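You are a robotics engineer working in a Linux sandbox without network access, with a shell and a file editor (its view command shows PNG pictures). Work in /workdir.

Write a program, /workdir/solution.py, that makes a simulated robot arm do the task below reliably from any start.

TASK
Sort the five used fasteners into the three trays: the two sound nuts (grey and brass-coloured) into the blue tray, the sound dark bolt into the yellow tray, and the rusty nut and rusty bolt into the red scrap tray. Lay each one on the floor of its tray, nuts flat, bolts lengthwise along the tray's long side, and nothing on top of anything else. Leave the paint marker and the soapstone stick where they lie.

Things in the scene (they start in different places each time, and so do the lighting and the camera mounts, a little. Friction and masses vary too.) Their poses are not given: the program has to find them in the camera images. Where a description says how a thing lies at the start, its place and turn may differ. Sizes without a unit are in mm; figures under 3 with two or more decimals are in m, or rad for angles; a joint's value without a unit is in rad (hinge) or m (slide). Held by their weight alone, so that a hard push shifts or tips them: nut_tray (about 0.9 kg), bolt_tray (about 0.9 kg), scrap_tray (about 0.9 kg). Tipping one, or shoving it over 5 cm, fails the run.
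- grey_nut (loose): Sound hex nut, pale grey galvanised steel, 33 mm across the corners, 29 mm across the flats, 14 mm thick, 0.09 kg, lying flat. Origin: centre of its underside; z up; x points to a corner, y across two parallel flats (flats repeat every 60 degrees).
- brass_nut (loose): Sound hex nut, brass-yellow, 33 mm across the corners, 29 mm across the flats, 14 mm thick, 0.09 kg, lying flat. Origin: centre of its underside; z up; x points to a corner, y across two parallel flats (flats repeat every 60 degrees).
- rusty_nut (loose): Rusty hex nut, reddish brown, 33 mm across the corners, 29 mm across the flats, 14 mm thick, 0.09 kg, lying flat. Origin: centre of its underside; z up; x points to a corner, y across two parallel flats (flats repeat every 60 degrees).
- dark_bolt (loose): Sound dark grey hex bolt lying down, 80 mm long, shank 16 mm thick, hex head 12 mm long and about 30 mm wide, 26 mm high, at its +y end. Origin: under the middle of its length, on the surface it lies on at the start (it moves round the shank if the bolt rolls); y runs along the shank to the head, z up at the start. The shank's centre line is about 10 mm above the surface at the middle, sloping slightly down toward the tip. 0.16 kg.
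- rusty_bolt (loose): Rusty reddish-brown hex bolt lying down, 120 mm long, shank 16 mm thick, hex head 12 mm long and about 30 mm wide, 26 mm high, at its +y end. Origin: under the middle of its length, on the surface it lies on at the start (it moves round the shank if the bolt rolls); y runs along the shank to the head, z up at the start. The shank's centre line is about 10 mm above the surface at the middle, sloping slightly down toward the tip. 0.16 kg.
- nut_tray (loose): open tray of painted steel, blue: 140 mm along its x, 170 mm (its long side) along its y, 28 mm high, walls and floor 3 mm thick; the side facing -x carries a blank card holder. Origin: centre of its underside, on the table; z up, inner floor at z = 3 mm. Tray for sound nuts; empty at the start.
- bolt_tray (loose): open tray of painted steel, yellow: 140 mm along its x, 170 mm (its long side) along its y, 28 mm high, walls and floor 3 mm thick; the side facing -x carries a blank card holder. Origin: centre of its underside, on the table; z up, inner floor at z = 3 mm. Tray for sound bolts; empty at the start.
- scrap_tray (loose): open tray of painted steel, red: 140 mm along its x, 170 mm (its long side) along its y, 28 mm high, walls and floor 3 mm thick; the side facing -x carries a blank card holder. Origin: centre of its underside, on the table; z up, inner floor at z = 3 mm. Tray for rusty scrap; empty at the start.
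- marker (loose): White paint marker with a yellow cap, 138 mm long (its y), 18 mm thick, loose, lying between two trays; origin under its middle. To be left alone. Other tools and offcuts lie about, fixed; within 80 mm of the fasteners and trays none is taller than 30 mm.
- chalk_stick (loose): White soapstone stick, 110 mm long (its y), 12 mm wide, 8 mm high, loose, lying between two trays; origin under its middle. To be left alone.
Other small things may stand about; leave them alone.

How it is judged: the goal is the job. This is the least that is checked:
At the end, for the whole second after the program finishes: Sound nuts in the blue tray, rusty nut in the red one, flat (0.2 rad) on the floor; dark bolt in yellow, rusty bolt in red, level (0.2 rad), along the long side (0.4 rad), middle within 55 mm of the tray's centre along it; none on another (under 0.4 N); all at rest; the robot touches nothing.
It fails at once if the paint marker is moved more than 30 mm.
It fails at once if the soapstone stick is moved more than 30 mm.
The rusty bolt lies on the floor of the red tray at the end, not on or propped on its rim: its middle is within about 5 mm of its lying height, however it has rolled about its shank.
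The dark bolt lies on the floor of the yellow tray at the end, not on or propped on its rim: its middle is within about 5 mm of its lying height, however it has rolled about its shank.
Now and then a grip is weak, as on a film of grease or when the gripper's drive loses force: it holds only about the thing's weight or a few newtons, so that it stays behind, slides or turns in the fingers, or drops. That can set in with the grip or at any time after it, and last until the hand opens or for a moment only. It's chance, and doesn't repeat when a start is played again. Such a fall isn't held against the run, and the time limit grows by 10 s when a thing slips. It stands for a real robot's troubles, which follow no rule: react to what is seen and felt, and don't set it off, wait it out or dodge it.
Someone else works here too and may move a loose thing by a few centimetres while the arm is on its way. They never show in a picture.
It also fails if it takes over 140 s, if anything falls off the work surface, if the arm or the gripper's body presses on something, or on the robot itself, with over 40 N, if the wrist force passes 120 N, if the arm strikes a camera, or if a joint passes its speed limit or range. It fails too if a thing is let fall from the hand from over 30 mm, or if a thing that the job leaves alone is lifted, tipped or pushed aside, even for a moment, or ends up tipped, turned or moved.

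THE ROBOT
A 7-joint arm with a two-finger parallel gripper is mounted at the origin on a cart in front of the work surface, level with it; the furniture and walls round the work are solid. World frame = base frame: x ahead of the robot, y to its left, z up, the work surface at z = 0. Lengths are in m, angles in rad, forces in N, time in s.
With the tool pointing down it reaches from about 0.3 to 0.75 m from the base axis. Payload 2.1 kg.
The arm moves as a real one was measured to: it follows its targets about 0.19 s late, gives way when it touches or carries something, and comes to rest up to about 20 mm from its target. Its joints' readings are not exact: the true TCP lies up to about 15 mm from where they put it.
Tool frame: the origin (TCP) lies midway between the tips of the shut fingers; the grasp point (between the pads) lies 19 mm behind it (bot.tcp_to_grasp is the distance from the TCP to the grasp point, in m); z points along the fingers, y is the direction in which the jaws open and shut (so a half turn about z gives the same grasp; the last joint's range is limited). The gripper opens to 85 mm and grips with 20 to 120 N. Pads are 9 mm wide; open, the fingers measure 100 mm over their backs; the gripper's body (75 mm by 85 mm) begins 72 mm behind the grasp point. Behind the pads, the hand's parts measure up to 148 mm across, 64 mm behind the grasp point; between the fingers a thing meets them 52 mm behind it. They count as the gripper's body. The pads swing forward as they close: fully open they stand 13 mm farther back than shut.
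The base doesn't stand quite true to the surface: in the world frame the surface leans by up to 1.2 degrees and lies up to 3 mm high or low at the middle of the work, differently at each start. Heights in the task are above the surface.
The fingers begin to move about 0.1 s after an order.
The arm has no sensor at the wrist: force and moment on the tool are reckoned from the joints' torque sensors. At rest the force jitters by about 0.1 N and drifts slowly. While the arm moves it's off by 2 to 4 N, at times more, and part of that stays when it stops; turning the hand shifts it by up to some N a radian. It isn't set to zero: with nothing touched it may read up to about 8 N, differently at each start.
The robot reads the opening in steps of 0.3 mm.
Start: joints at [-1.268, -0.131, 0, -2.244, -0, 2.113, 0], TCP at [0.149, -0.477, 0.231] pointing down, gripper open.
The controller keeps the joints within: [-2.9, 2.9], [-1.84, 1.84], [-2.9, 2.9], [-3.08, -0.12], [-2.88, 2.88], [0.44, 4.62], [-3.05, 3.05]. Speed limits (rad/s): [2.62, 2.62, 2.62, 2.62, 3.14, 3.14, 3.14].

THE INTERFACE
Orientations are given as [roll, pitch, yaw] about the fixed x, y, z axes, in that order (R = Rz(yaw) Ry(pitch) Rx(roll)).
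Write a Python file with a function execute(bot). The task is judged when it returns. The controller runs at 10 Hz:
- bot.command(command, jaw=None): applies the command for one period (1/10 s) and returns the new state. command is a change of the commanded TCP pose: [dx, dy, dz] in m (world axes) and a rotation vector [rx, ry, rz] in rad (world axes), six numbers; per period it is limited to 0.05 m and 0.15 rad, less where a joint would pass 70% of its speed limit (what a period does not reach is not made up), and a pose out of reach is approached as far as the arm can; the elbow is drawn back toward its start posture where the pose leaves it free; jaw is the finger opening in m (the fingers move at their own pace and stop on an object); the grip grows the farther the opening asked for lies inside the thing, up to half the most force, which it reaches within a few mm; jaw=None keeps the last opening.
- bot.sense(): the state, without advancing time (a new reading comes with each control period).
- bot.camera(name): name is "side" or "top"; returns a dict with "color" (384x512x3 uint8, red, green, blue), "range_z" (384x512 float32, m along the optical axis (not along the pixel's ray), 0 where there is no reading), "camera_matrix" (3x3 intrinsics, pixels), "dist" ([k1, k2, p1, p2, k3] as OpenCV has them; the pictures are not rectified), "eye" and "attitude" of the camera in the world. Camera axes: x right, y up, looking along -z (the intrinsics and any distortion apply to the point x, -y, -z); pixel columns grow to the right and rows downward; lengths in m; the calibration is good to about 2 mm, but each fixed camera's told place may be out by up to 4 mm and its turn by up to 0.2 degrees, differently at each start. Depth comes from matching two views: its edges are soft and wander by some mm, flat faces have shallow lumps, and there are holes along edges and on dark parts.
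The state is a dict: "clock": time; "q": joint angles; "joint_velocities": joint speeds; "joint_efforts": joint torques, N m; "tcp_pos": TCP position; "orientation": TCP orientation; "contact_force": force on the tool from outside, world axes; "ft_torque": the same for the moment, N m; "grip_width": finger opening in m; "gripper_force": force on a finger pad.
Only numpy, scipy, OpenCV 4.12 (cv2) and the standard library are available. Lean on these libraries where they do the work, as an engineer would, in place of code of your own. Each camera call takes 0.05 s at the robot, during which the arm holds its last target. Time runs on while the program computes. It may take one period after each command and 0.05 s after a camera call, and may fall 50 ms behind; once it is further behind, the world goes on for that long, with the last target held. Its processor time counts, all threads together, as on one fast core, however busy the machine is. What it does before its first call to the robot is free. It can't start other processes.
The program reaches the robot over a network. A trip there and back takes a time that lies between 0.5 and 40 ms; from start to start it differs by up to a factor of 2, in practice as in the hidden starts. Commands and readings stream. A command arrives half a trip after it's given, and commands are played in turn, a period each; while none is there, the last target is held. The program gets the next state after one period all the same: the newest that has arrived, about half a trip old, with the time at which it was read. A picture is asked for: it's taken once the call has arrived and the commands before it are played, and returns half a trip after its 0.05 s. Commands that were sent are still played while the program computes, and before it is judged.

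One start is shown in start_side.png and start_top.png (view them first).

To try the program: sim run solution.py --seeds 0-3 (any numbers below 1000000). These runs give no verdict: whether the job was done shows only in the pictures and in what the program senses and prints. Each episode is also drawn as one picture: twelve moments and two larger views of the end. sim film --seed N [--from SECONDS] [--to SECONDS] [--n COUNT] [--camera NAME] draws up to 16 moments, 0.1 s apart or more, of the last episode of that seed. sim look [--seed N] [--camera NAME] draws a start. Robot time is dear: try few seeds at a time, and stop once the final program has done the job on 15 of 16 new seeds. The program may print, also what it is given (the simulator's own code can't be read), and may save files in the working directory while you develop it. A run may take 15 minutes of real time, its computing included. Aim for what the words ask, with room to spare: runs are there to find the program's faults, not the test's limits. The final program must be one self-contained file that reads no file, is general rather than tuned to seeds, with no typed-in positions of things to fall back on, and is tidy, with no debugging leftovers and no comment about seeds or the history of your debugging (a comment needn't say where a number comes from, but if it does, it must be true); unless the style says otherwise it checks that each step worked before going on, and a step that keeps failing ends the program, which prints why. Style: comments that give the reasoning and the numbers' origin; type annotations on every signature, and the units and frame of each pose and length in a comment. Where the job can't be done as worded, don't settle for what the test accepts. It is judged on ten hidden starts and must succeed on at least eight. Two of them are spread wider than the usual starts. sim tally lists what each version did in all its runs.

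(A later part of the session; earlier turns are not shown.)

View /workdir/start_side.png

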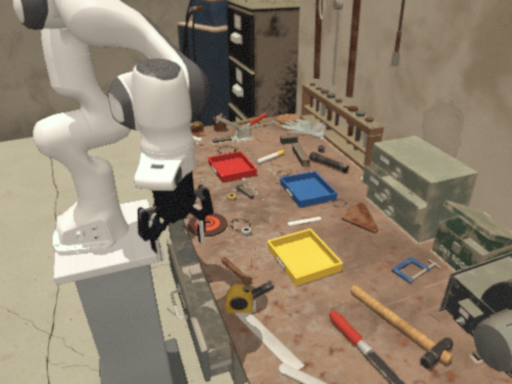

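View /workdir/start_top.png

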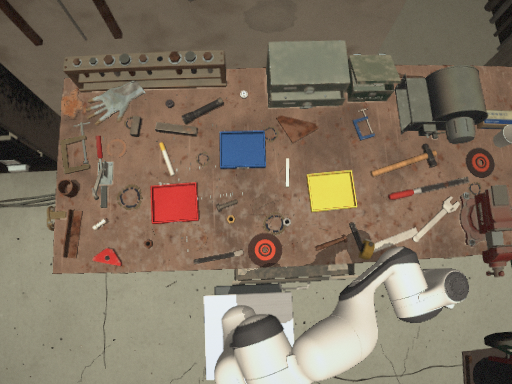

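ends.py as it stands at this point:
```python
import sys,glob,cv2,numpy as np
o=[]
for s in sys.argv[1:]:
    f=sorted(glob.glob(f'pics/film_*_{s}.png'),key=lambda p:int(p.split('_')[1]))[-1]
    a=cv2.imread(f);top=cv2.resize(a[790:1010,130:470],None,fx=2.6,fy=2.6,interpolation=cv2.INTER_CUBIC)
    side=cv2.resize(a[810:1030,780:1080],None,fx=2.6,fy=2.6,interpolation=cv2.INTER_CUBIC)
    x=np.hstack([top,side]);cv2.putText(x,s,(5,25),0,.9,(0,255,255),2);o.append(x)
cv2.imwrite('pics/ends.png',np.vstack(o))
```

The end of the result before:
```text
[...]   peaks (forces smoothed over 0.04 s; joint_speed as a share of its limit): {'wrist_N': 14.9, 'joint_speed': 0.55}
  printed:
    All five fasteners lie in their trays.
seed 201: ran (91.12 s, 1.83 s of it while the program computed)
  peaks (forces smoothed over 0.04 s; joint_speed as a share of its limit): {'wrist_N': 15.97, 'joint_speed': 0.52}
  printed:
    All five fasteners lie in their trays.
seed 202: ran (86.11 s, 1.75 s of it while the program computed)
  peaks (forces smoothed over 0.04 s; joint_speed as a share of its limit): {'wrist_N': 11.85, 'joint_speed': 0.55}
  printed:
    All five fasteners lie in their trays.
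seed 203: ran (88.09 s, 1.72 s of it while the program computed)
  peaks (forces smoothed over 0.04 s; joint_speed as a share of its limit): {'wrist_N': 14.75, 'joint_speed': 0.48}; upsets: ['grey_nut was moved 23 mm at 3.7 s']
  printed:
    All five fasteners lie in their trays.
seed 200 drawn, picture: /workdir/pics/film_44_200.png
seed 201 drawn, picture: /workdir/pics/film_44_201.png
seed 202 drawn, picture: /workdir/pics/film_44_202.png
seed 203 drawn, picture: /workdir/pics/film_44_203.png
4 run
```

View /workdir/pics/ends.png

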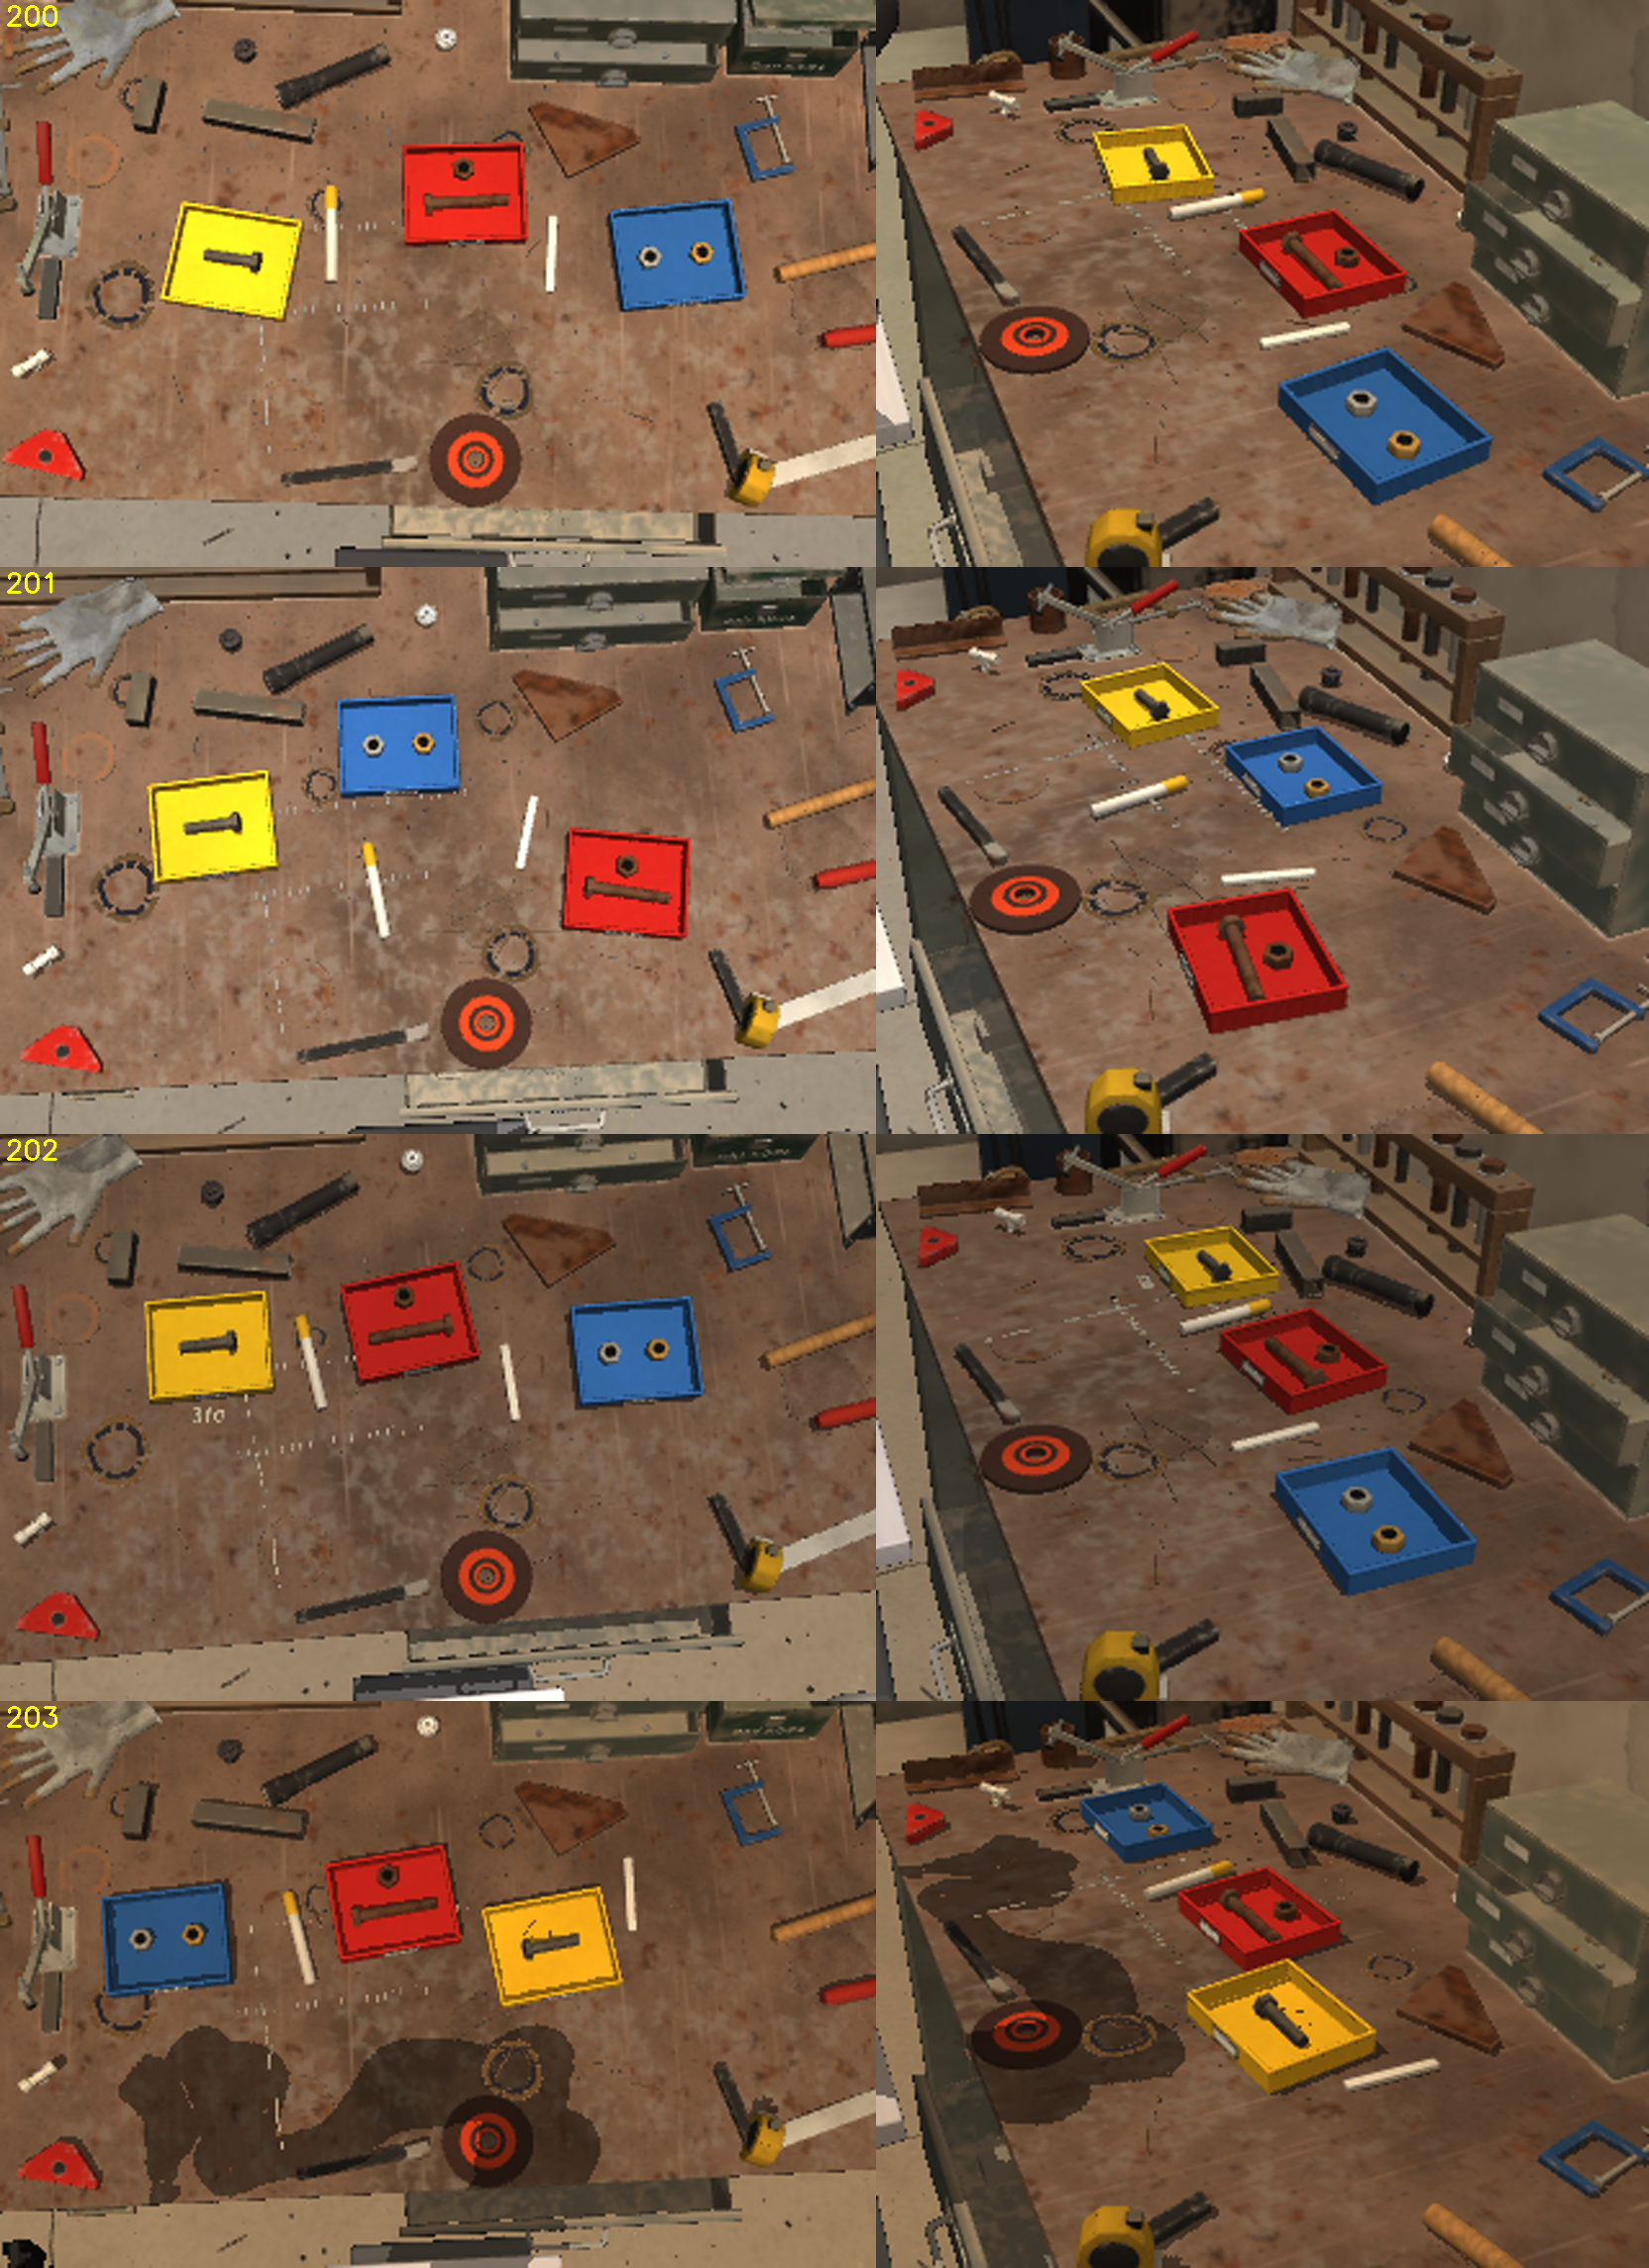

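```bash
cd /workdir && sim run solution.py --seeds 204-207 && python ends.py 204 205 206 207
```

View /workdir/pics/ends.png

```text
seed 204: ran (86.75 s, 1.82 s of it while the program computed)
  peaks (forces smoothed over 0.04 s; joint_speed as a share of its limit): {'wrist_N': 11.03, 'joint_speed': 0.54}
  printed:
    All five fasteners lie in their trays.
seed 205: ran (101.77 s, 1.97 s of it while the program computed)
  peaks (forces smoothed over 0.04 s; joint_speed as a share of its limit): {'wrist_N': 15.97, 'joint_speed': 0.55}; upsets: ['grey_nut was moved 21 mm at 1.6 s']
  printed:
    grey_nut: it slipped from the fingers
    All five fasteners lie in their trays.
seed 206: ran (85.96 s, 1.78 s of it while the program computed)
  peaks (forces smoothed over 0.04 s; joint_speed as a share of its limit): {'wrist_N': 19.09, 'joint_speed': 0.56}; upsets: ['grey_nut was moved 22 mm at 1.8 s']
  printed:
    All five fasteners lie in their trays.
seed 207: ran (91.64 s, 2.03 s of it while the program computed)
  peaks (forces smoothed over 0.04 s; joint_speed as a share of its limit): {'wrist_N': 17.27, 'joint_speed': 0.55}; upsets: ['grey_nut was moved 16 mm at 4.0 s']
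  printed:
    rusty_nut: it slipped from the fingers
    All five fasteners lie in their trays.
seed 204 drawn, picture: /workdir/pics/film_48_204.png
seed 205 drawn, picture: /workdir/pics/film_48_205.png
seed 206 drawn, picture: /workdir/pics/film_48_206.png
seed 207 drawn, picture: /workdir/pics/film_48_207.png
4 run
```

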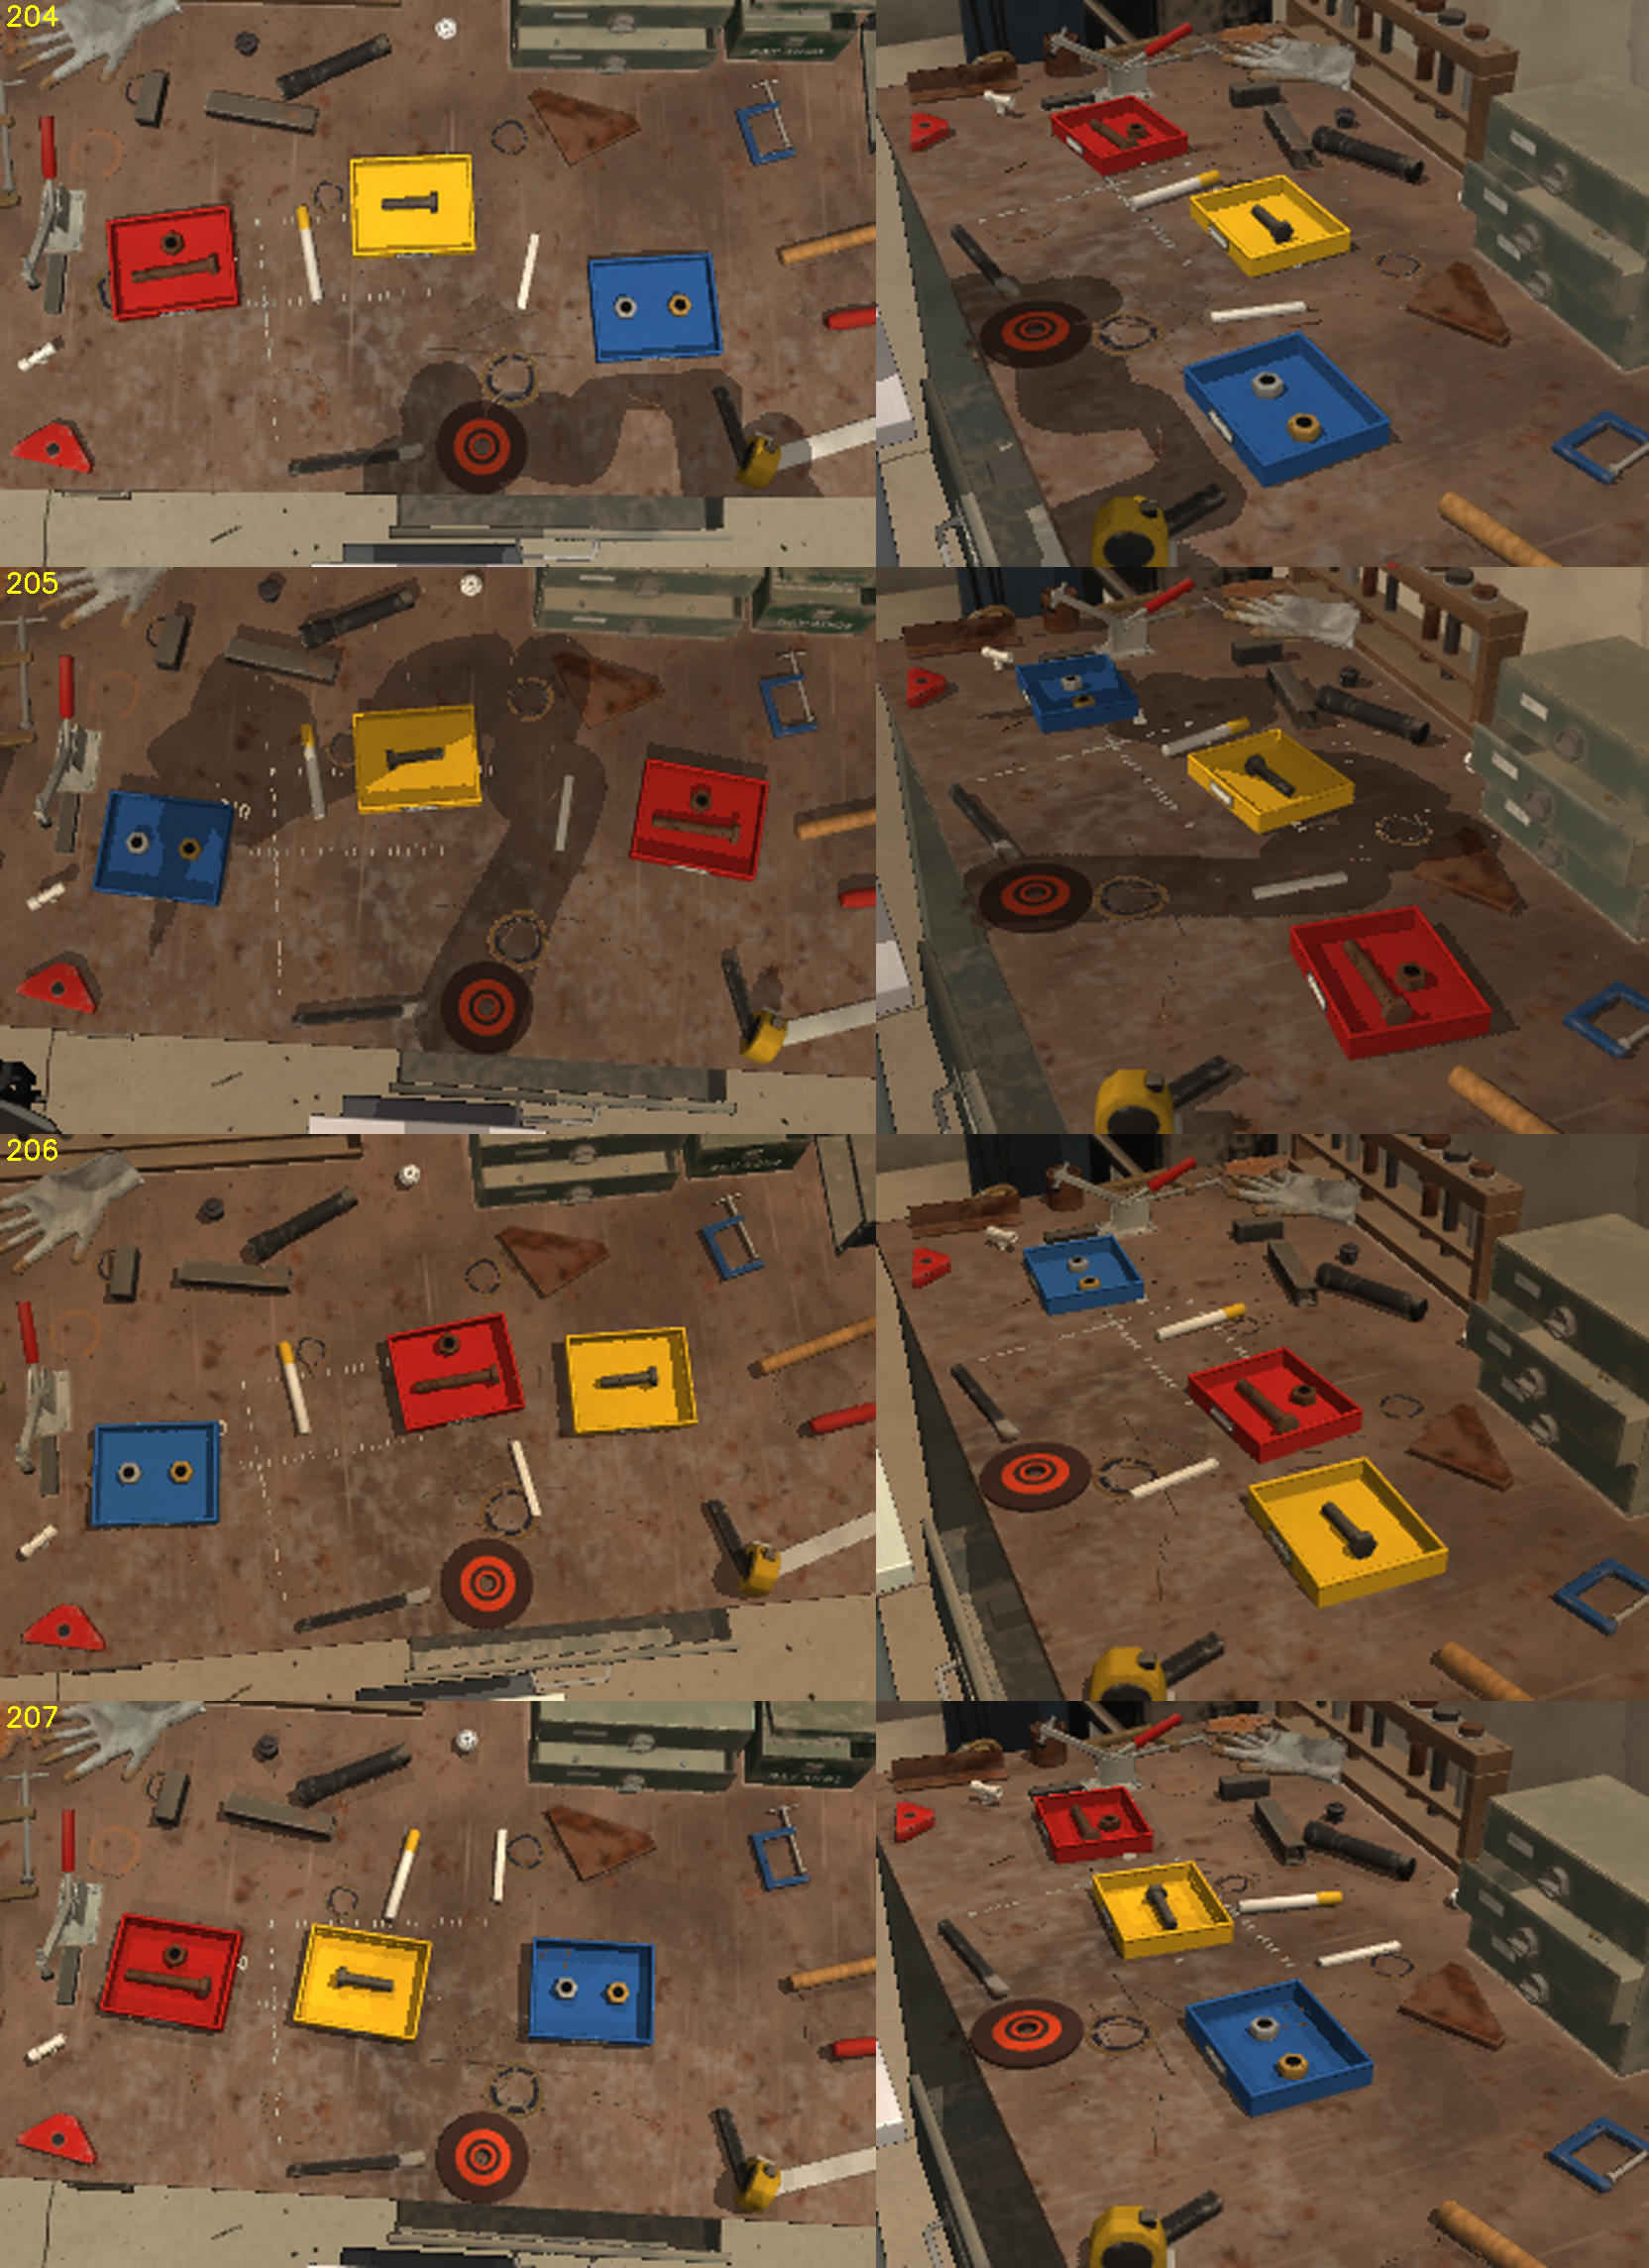

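```bash
cd /workdir && sim film --seed 205 --from 60 --to 69 --n 16 --camera side; sim film --seed 207 --from 46 --to 55 --n 16 --camera side; sim tally | tail -30
```

```text
picture: /workdir/pics/part_2_205.png
picture: /workdir/pics/part_3_207.png
version 1, grab.py: 12 runs, on seeds 0-11; peak wrist force 0 N, highest fall 0 mm, largest shift of a thing to be left alone 0 mm
version 2, exp1.py: 1 runs, on seeds 0; peak wrist force 2 N, highest fall 0 mm, largest shift of a thing to be left alone 0 mm
version 3, exp1.py: 1 runs, on seeds 0; peak wrist force 2 N, highest fall 0 mm, largest shift of a thing to be left alone 0 mm
version 4, exp2.py: 3 runs, on seeds 1-3; peak wrist force 32 N, highest fall 6 mm, largest shift of a thing to be left alone 183 mm
version 5, dev.py: 6 runs, on seeds 0-4; peak wrist force 18 N, highest fall 0 mm, largest shift of a thing to be left alone 0 mm
version 6, dev.py: 7 runs, on seeds 4-10; peak wrist force 17 N, highest fall 0 mm, largest shift of a thing to be left alone 0 mm
version 7, inj1.py: 1 runs, on seeds 5; peak wrist force 18 N, highest fall 0 mm, largest shift of a thing to be left alone 0 mm
version 8, inj2.py: 1 runs, on seeds 5; peak wrist force 16 N, highest fall 48 mm, largest shift of a thing to be left alone 0 mm
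version 9, solution.py: 7 runs, on seeds 100-106; peak wrist force 18 N, highest fall 0 mm, largest shift of a thing to be left alone 0 mm
version 10, solution.py as it stands: 9 runs, on seeds 106,200-207; peak wrist force 19 N, highest fall 0 mm, largest shift of a thing to be left alone 0 mm
```

View /workdir/pics/part_2_205.png

View /workdir/pics/part_3_207.png

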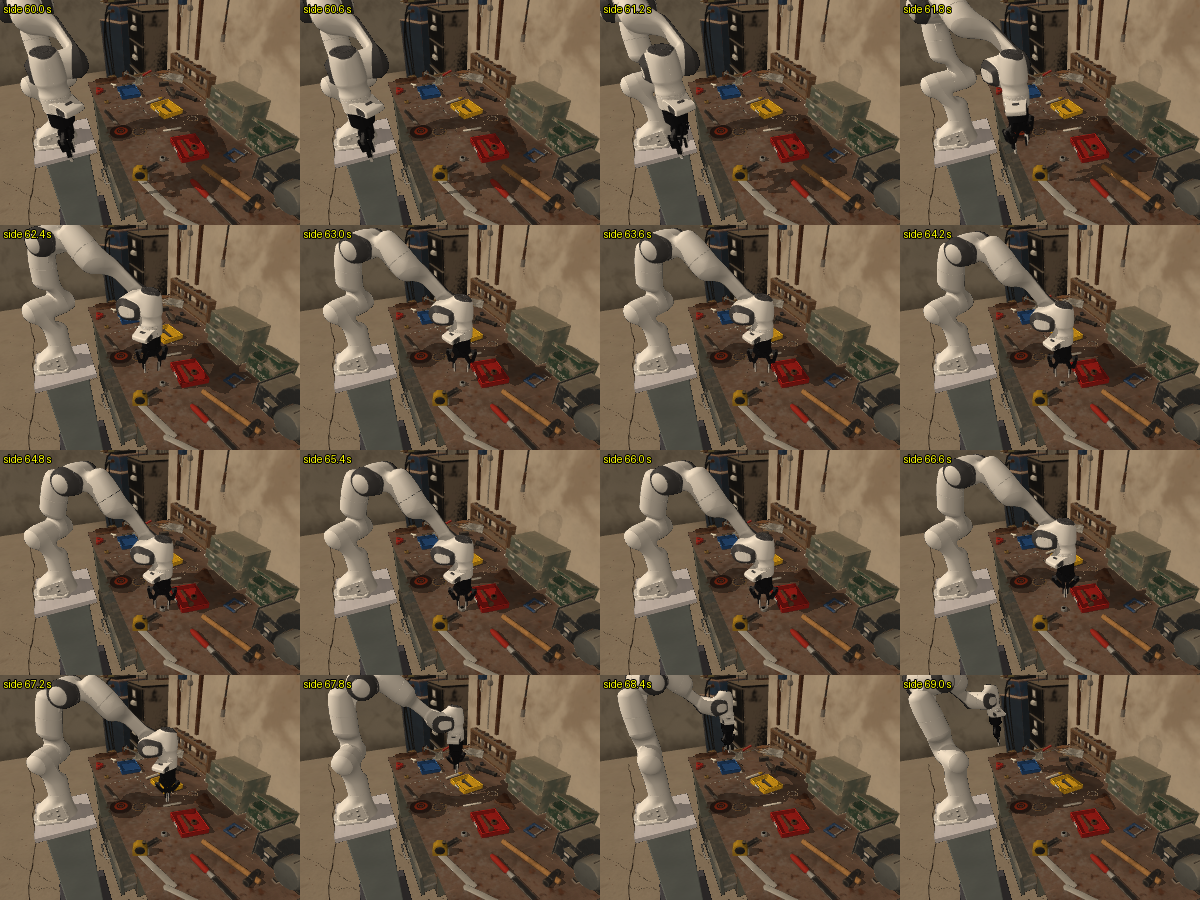

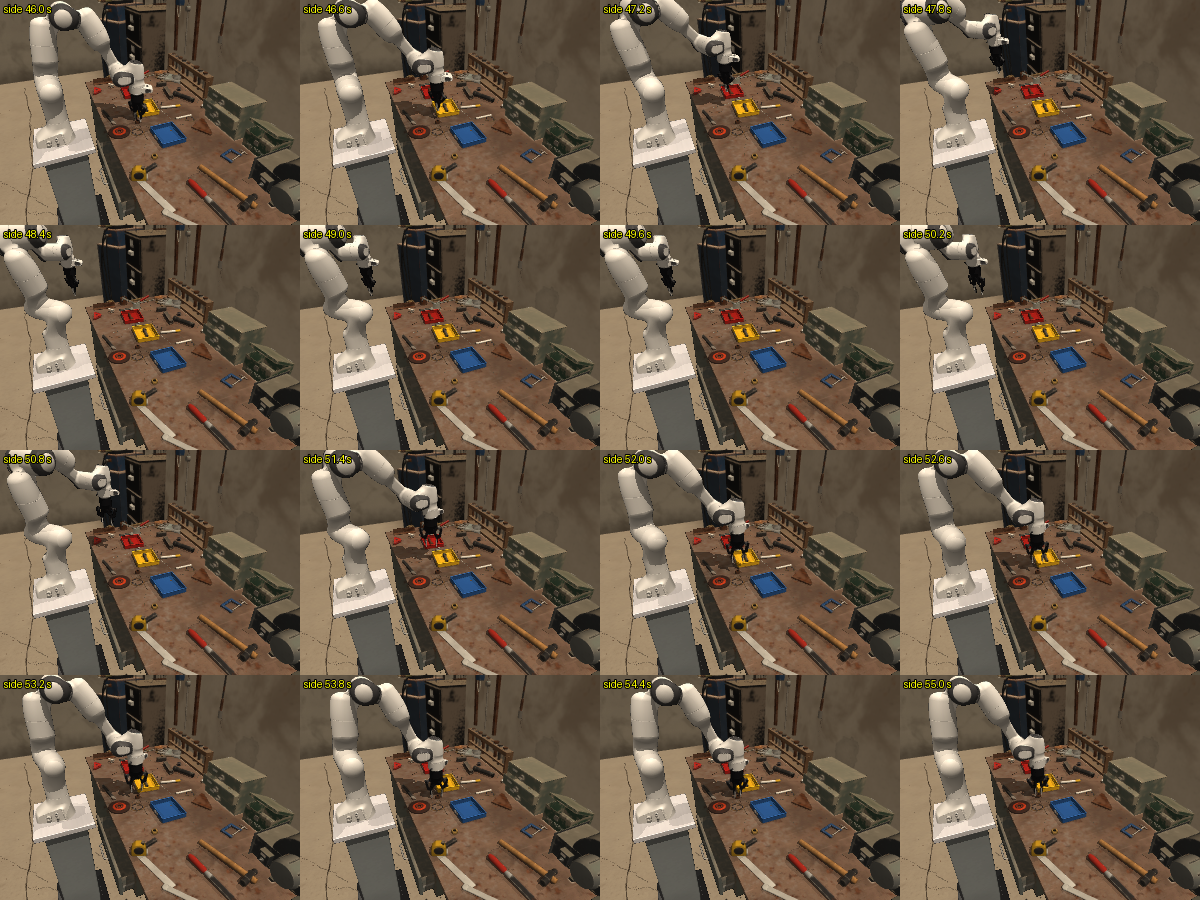

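```bash
cd /workdir && md5sum solution.py && sim run solution.py --seeds 208-211 && python ends.py 208 209 210 211
```

View /workdir/pics/ends.png

```text
4d82046e733170678e63e25953266343  solution.py
seed 208: ran (89.1 s, 1.72 s of it while the program computed)
  peaks (forces smoothed over 0.04 s; joint_speed as a share of its limit): {'wrist_N': 16.07, 'joint_speed': 0.56}
  printed:
    All five fasteners lie in their trays.
seed 209: ran (86.25 s, 1.68 s of it while the program computed)
  peaks (forces smoothed over 0.04 s; joint_speed as a share of its limit): {'wrist_N': 18.99, 'joint_speed': 0.55}
  printed:
    All five fasteners lie in their trays.
seed 210: ran (81.26 s, 1.67 s of it while the program computed)
  peaks (forces smoothed over 0.04 s; joint_speed as a share of its limit): {'wrist_N': 19.28, 'joint_speed': 0.55}; upsets: ['grey_nut was moved 23 mm at 1.8 s']
  printed:
    All five fasteners lie in their trays.
seed 211: ran (87.18 s, 2.1 s of it while the program computed)
  peaks (forces smoothed over 0.04 s; joint_speed as a share of its limit): {'wrist_N': 15.35, 'joint_speed': 0.58}; upsets: ['grey_nut was moved 22 mm at 6.2 s']
  printed:
    All five fasteners lie in their trays.
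seed 208 drawn, picture: /workdir/pics/film_52_208.png
seed 209 drawn, picture: /workdir/pics/film_52_209.png
seed 210 drawn, picture: /workdir/pics/film_52_210.png
seed 211 drawn, picture: /workdir/pics/film_52_211.png
4 run
```

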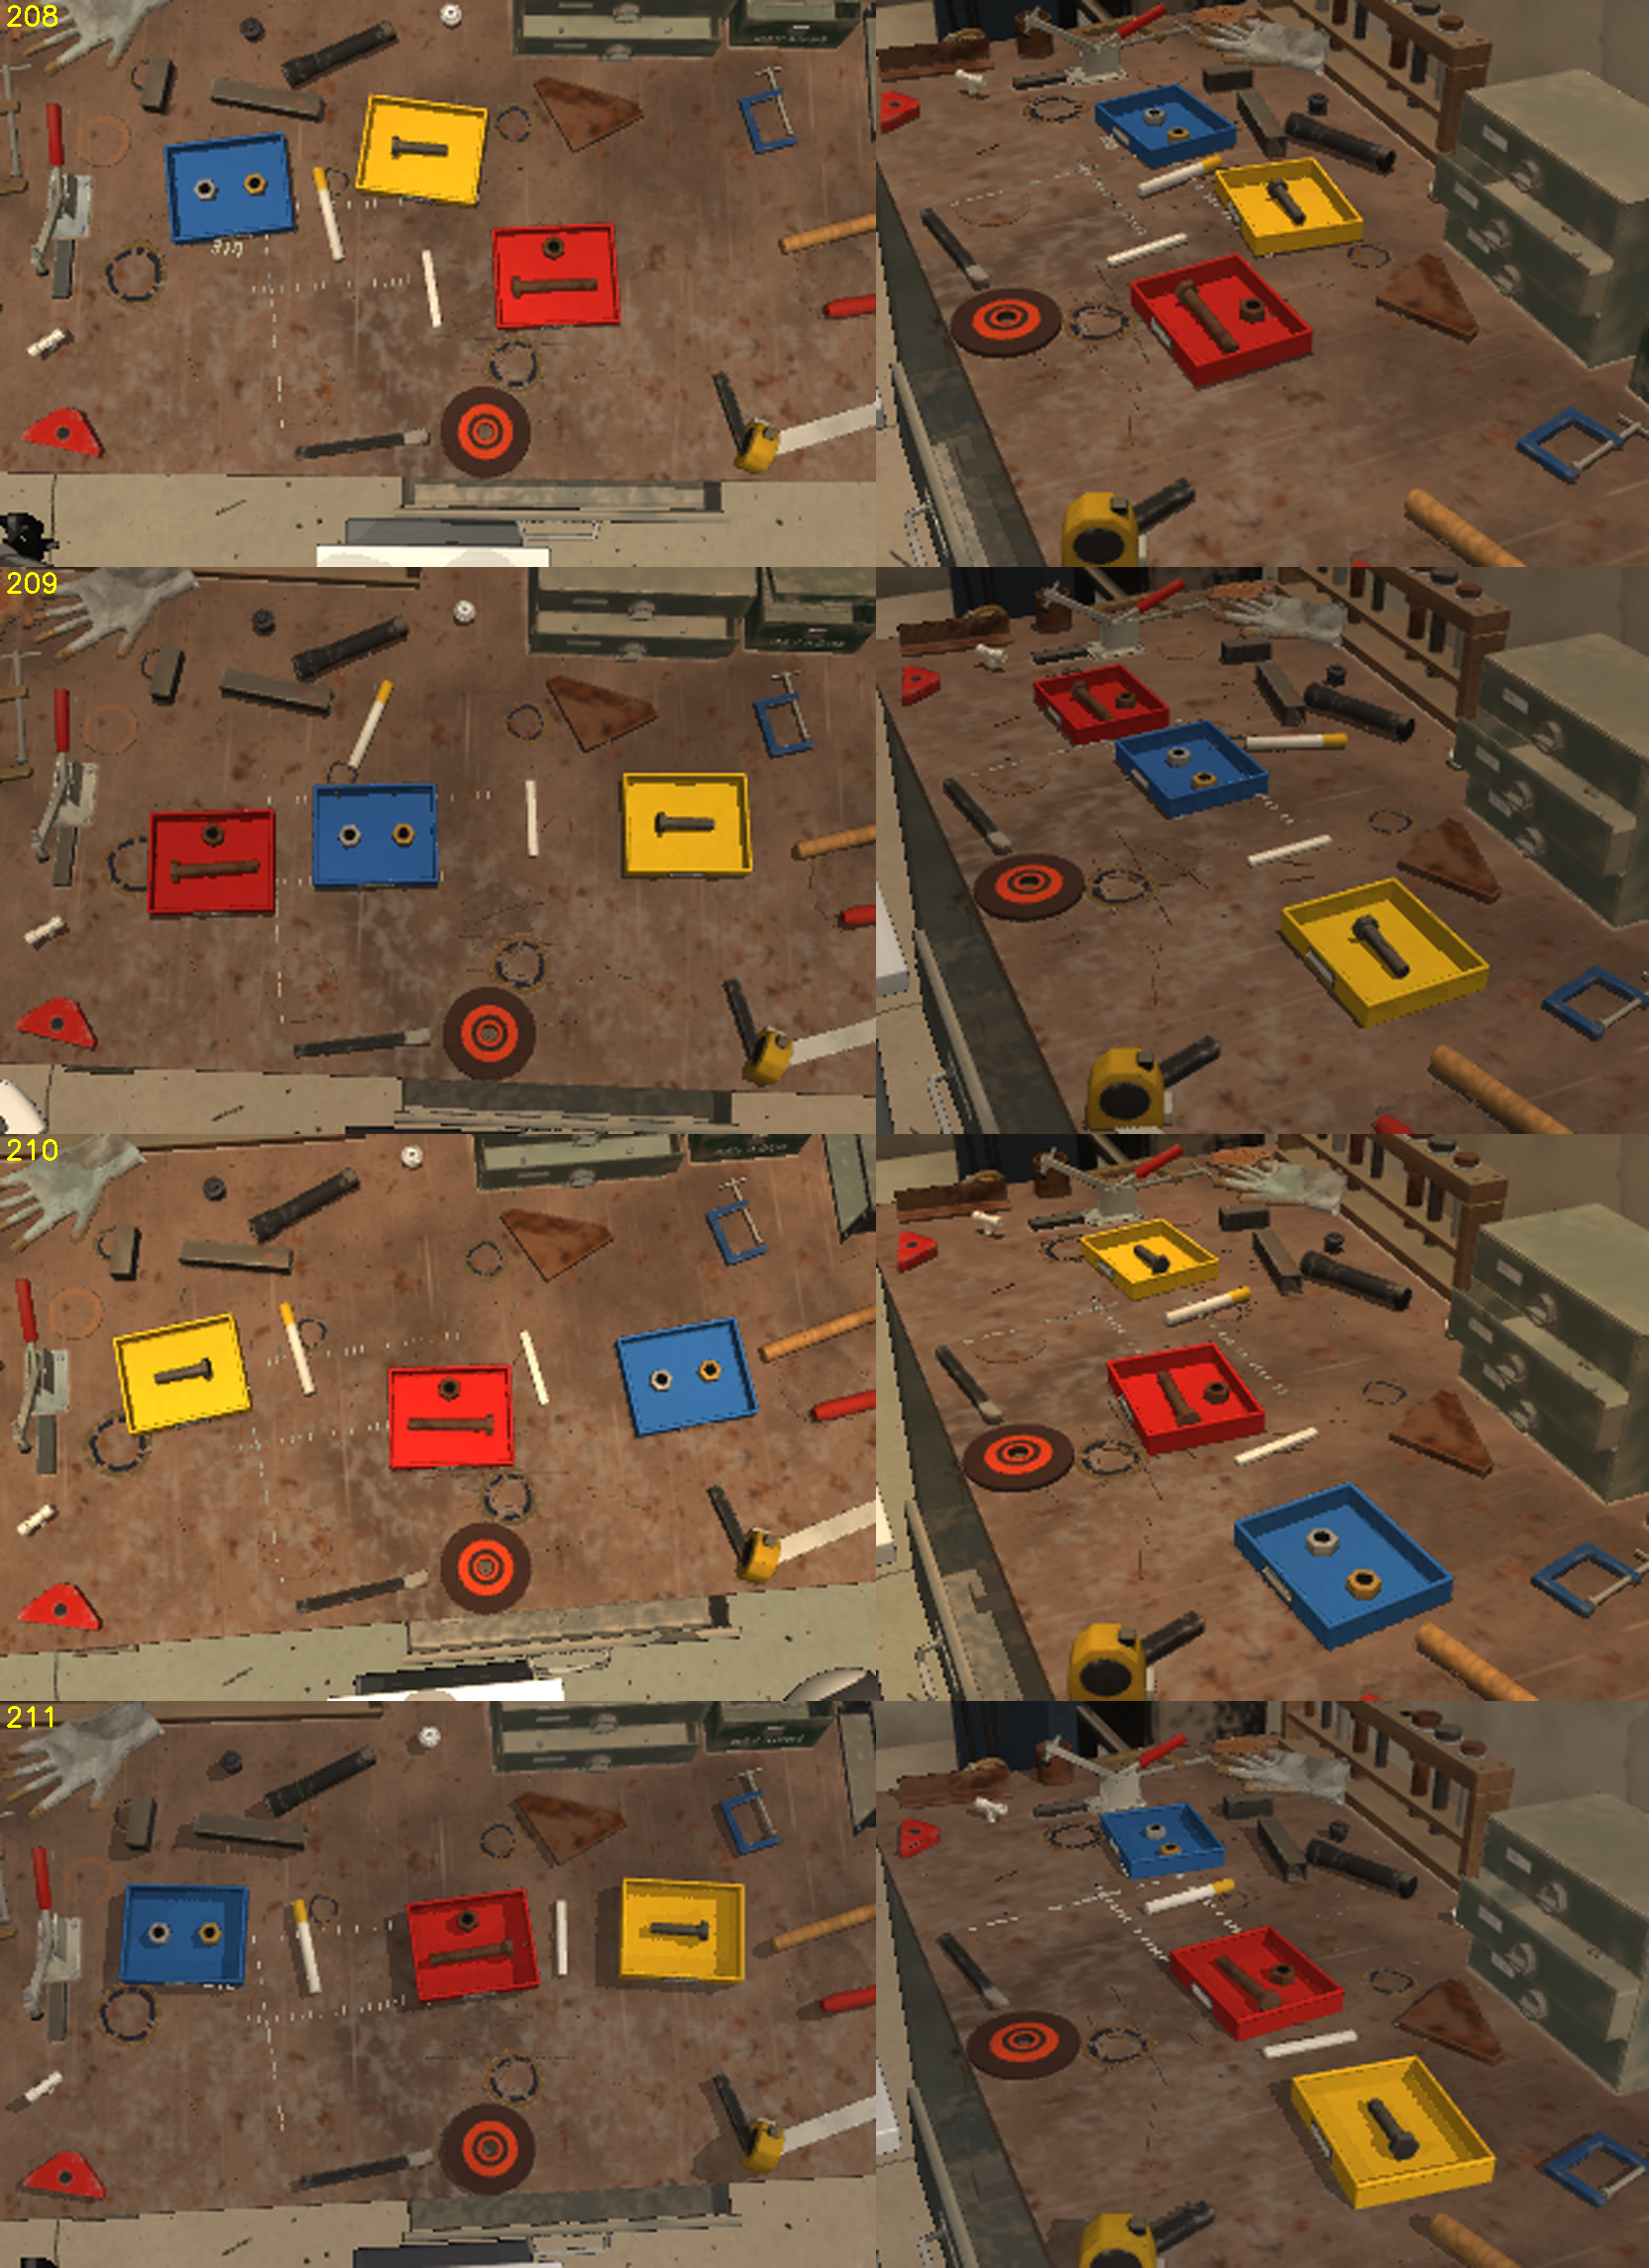

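```bash
cd /workdir && sim run solution.py --seeds 212-215 && python ends.py 212 213 214 215; sim tally | tail -2; md5sum solution.py; grep -n -i -E "seed|open\(|pickle|debug|TODO" solution.py
```

View /workdir/pics/ends.png

```text
seed 212: ran (88.54 s, 1.79 s of it while the program computed)
  peaks (forces smoothed over 0.04 s; joint_speed as a share of its limit): {'wrist_N': 13.69, 'joint_speed': 0.49}
  printed:
    All five fasteners lie in their trays.
seed 213: ran (89.43 s, 2.05 s of it while the program computed)
  peaks (forces smoothed over 0.04 s; joint_speed as a share of its limit): {'wrist_N': 15.88, 'joint_speed': 0.53}
  printed:
    All five fasteners lie in their trays.
seed 214: ran (91.84 s, 1.97 s of it while the program computed)
  peaks (forces smoothed over 0.04 s; joint_speed as a share of its limit): {'wrist_N': 17.59, 'joint_speed': 0.63}; upsets: ['grey_nut was moved 24 mm at 1.6 s']
  printed:
    All five fasteners lie in their trays.
seed 215: ran (85.11 s, 2.03 s of it while the program computed)
  peaks (forces smoothed over 0.04 s; joint_speed as a share of its limit): {'wrist_N': 15.03, 'joint_speed': 0.57}; upsets: ['grey_nut was moved 25 mm at 2.3 s']
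  printed:
    All five fasteners lie in their trays.
seed 212 drawn, picture: /workdir/pics/film_56_212.png
seed 213 drawn, picture: /workdir/pics/film_56_213.png
seed 214 drawn, picture: /workdir/pics/film_56_214.png
seed 215 drawn, picture: /workdir/pics/film_56_215.png
4 run
version 9, solution.py: 7 runs, on seeds 100-106; peak wrist force 18 N, highest fall 0 mm, largest shift of a thing to be left alone 0 mm
version 10, solution.py as it stands: 17 runs, on seeds 106,200-215; peak wrist force 19 N, highest fall 0 mm, largest shift of a thing to be left alone 0 mm
4d82046e733170678e63e25953266343  solution.py
```

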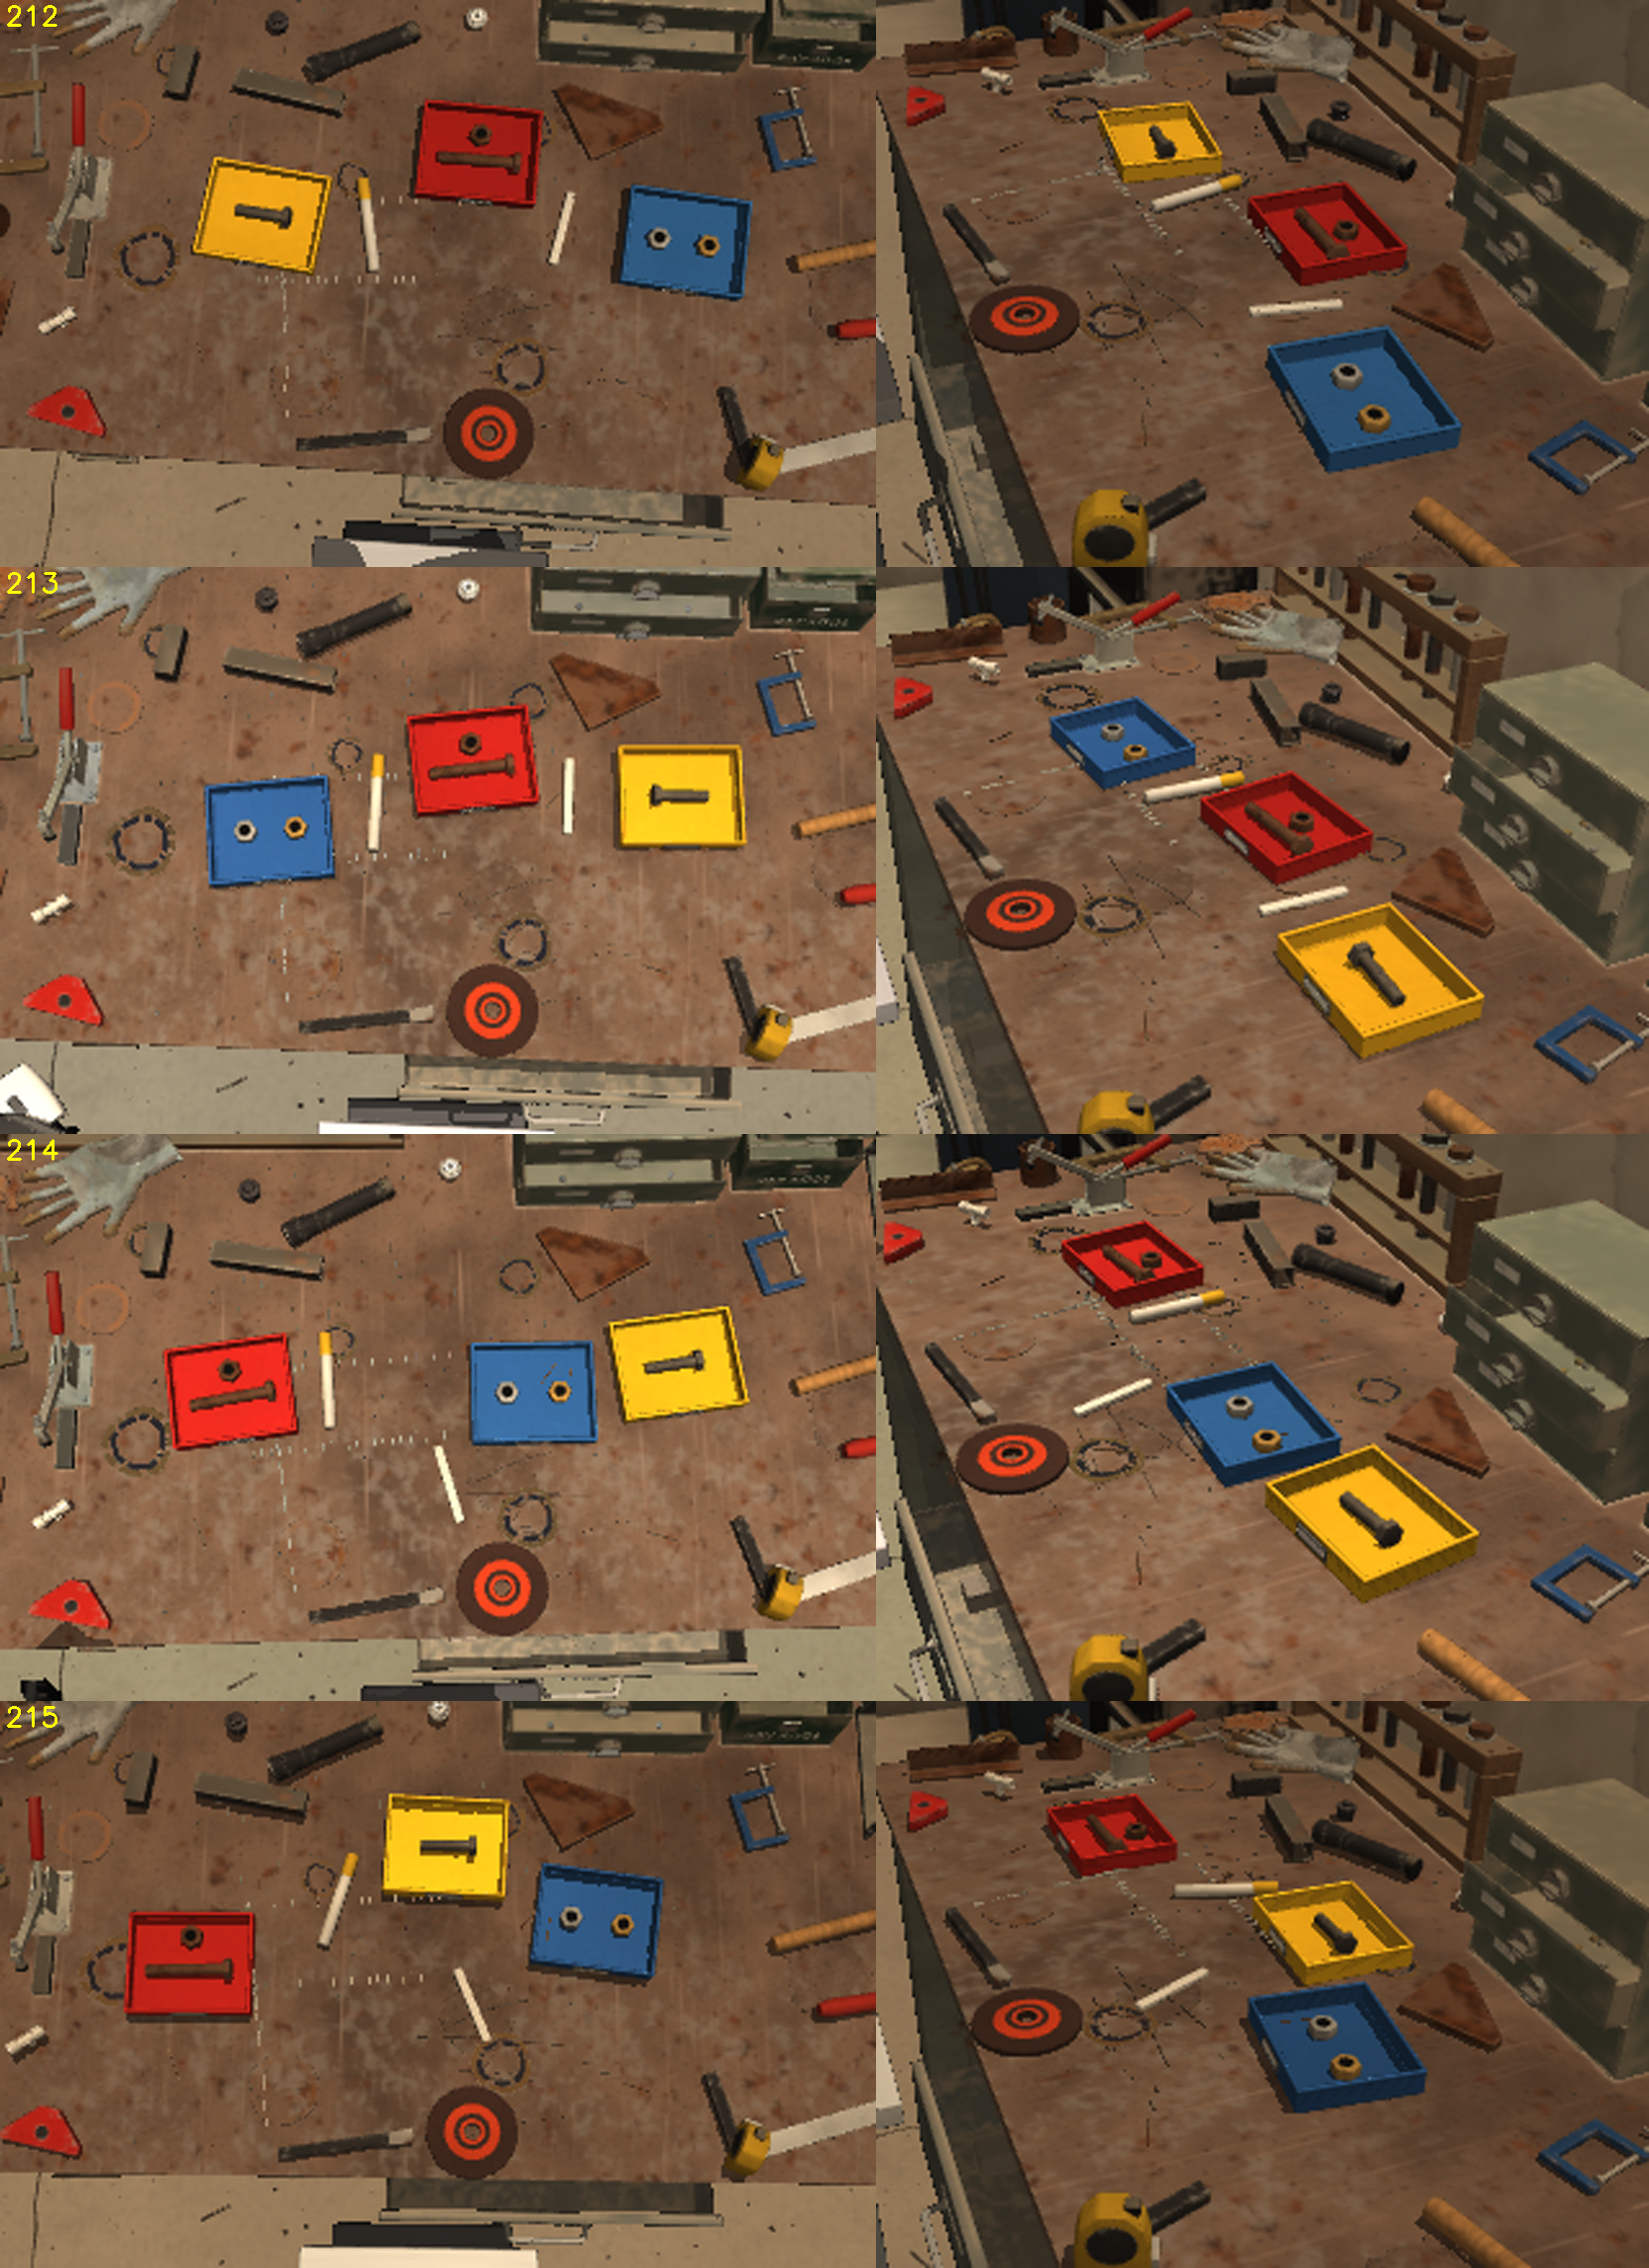

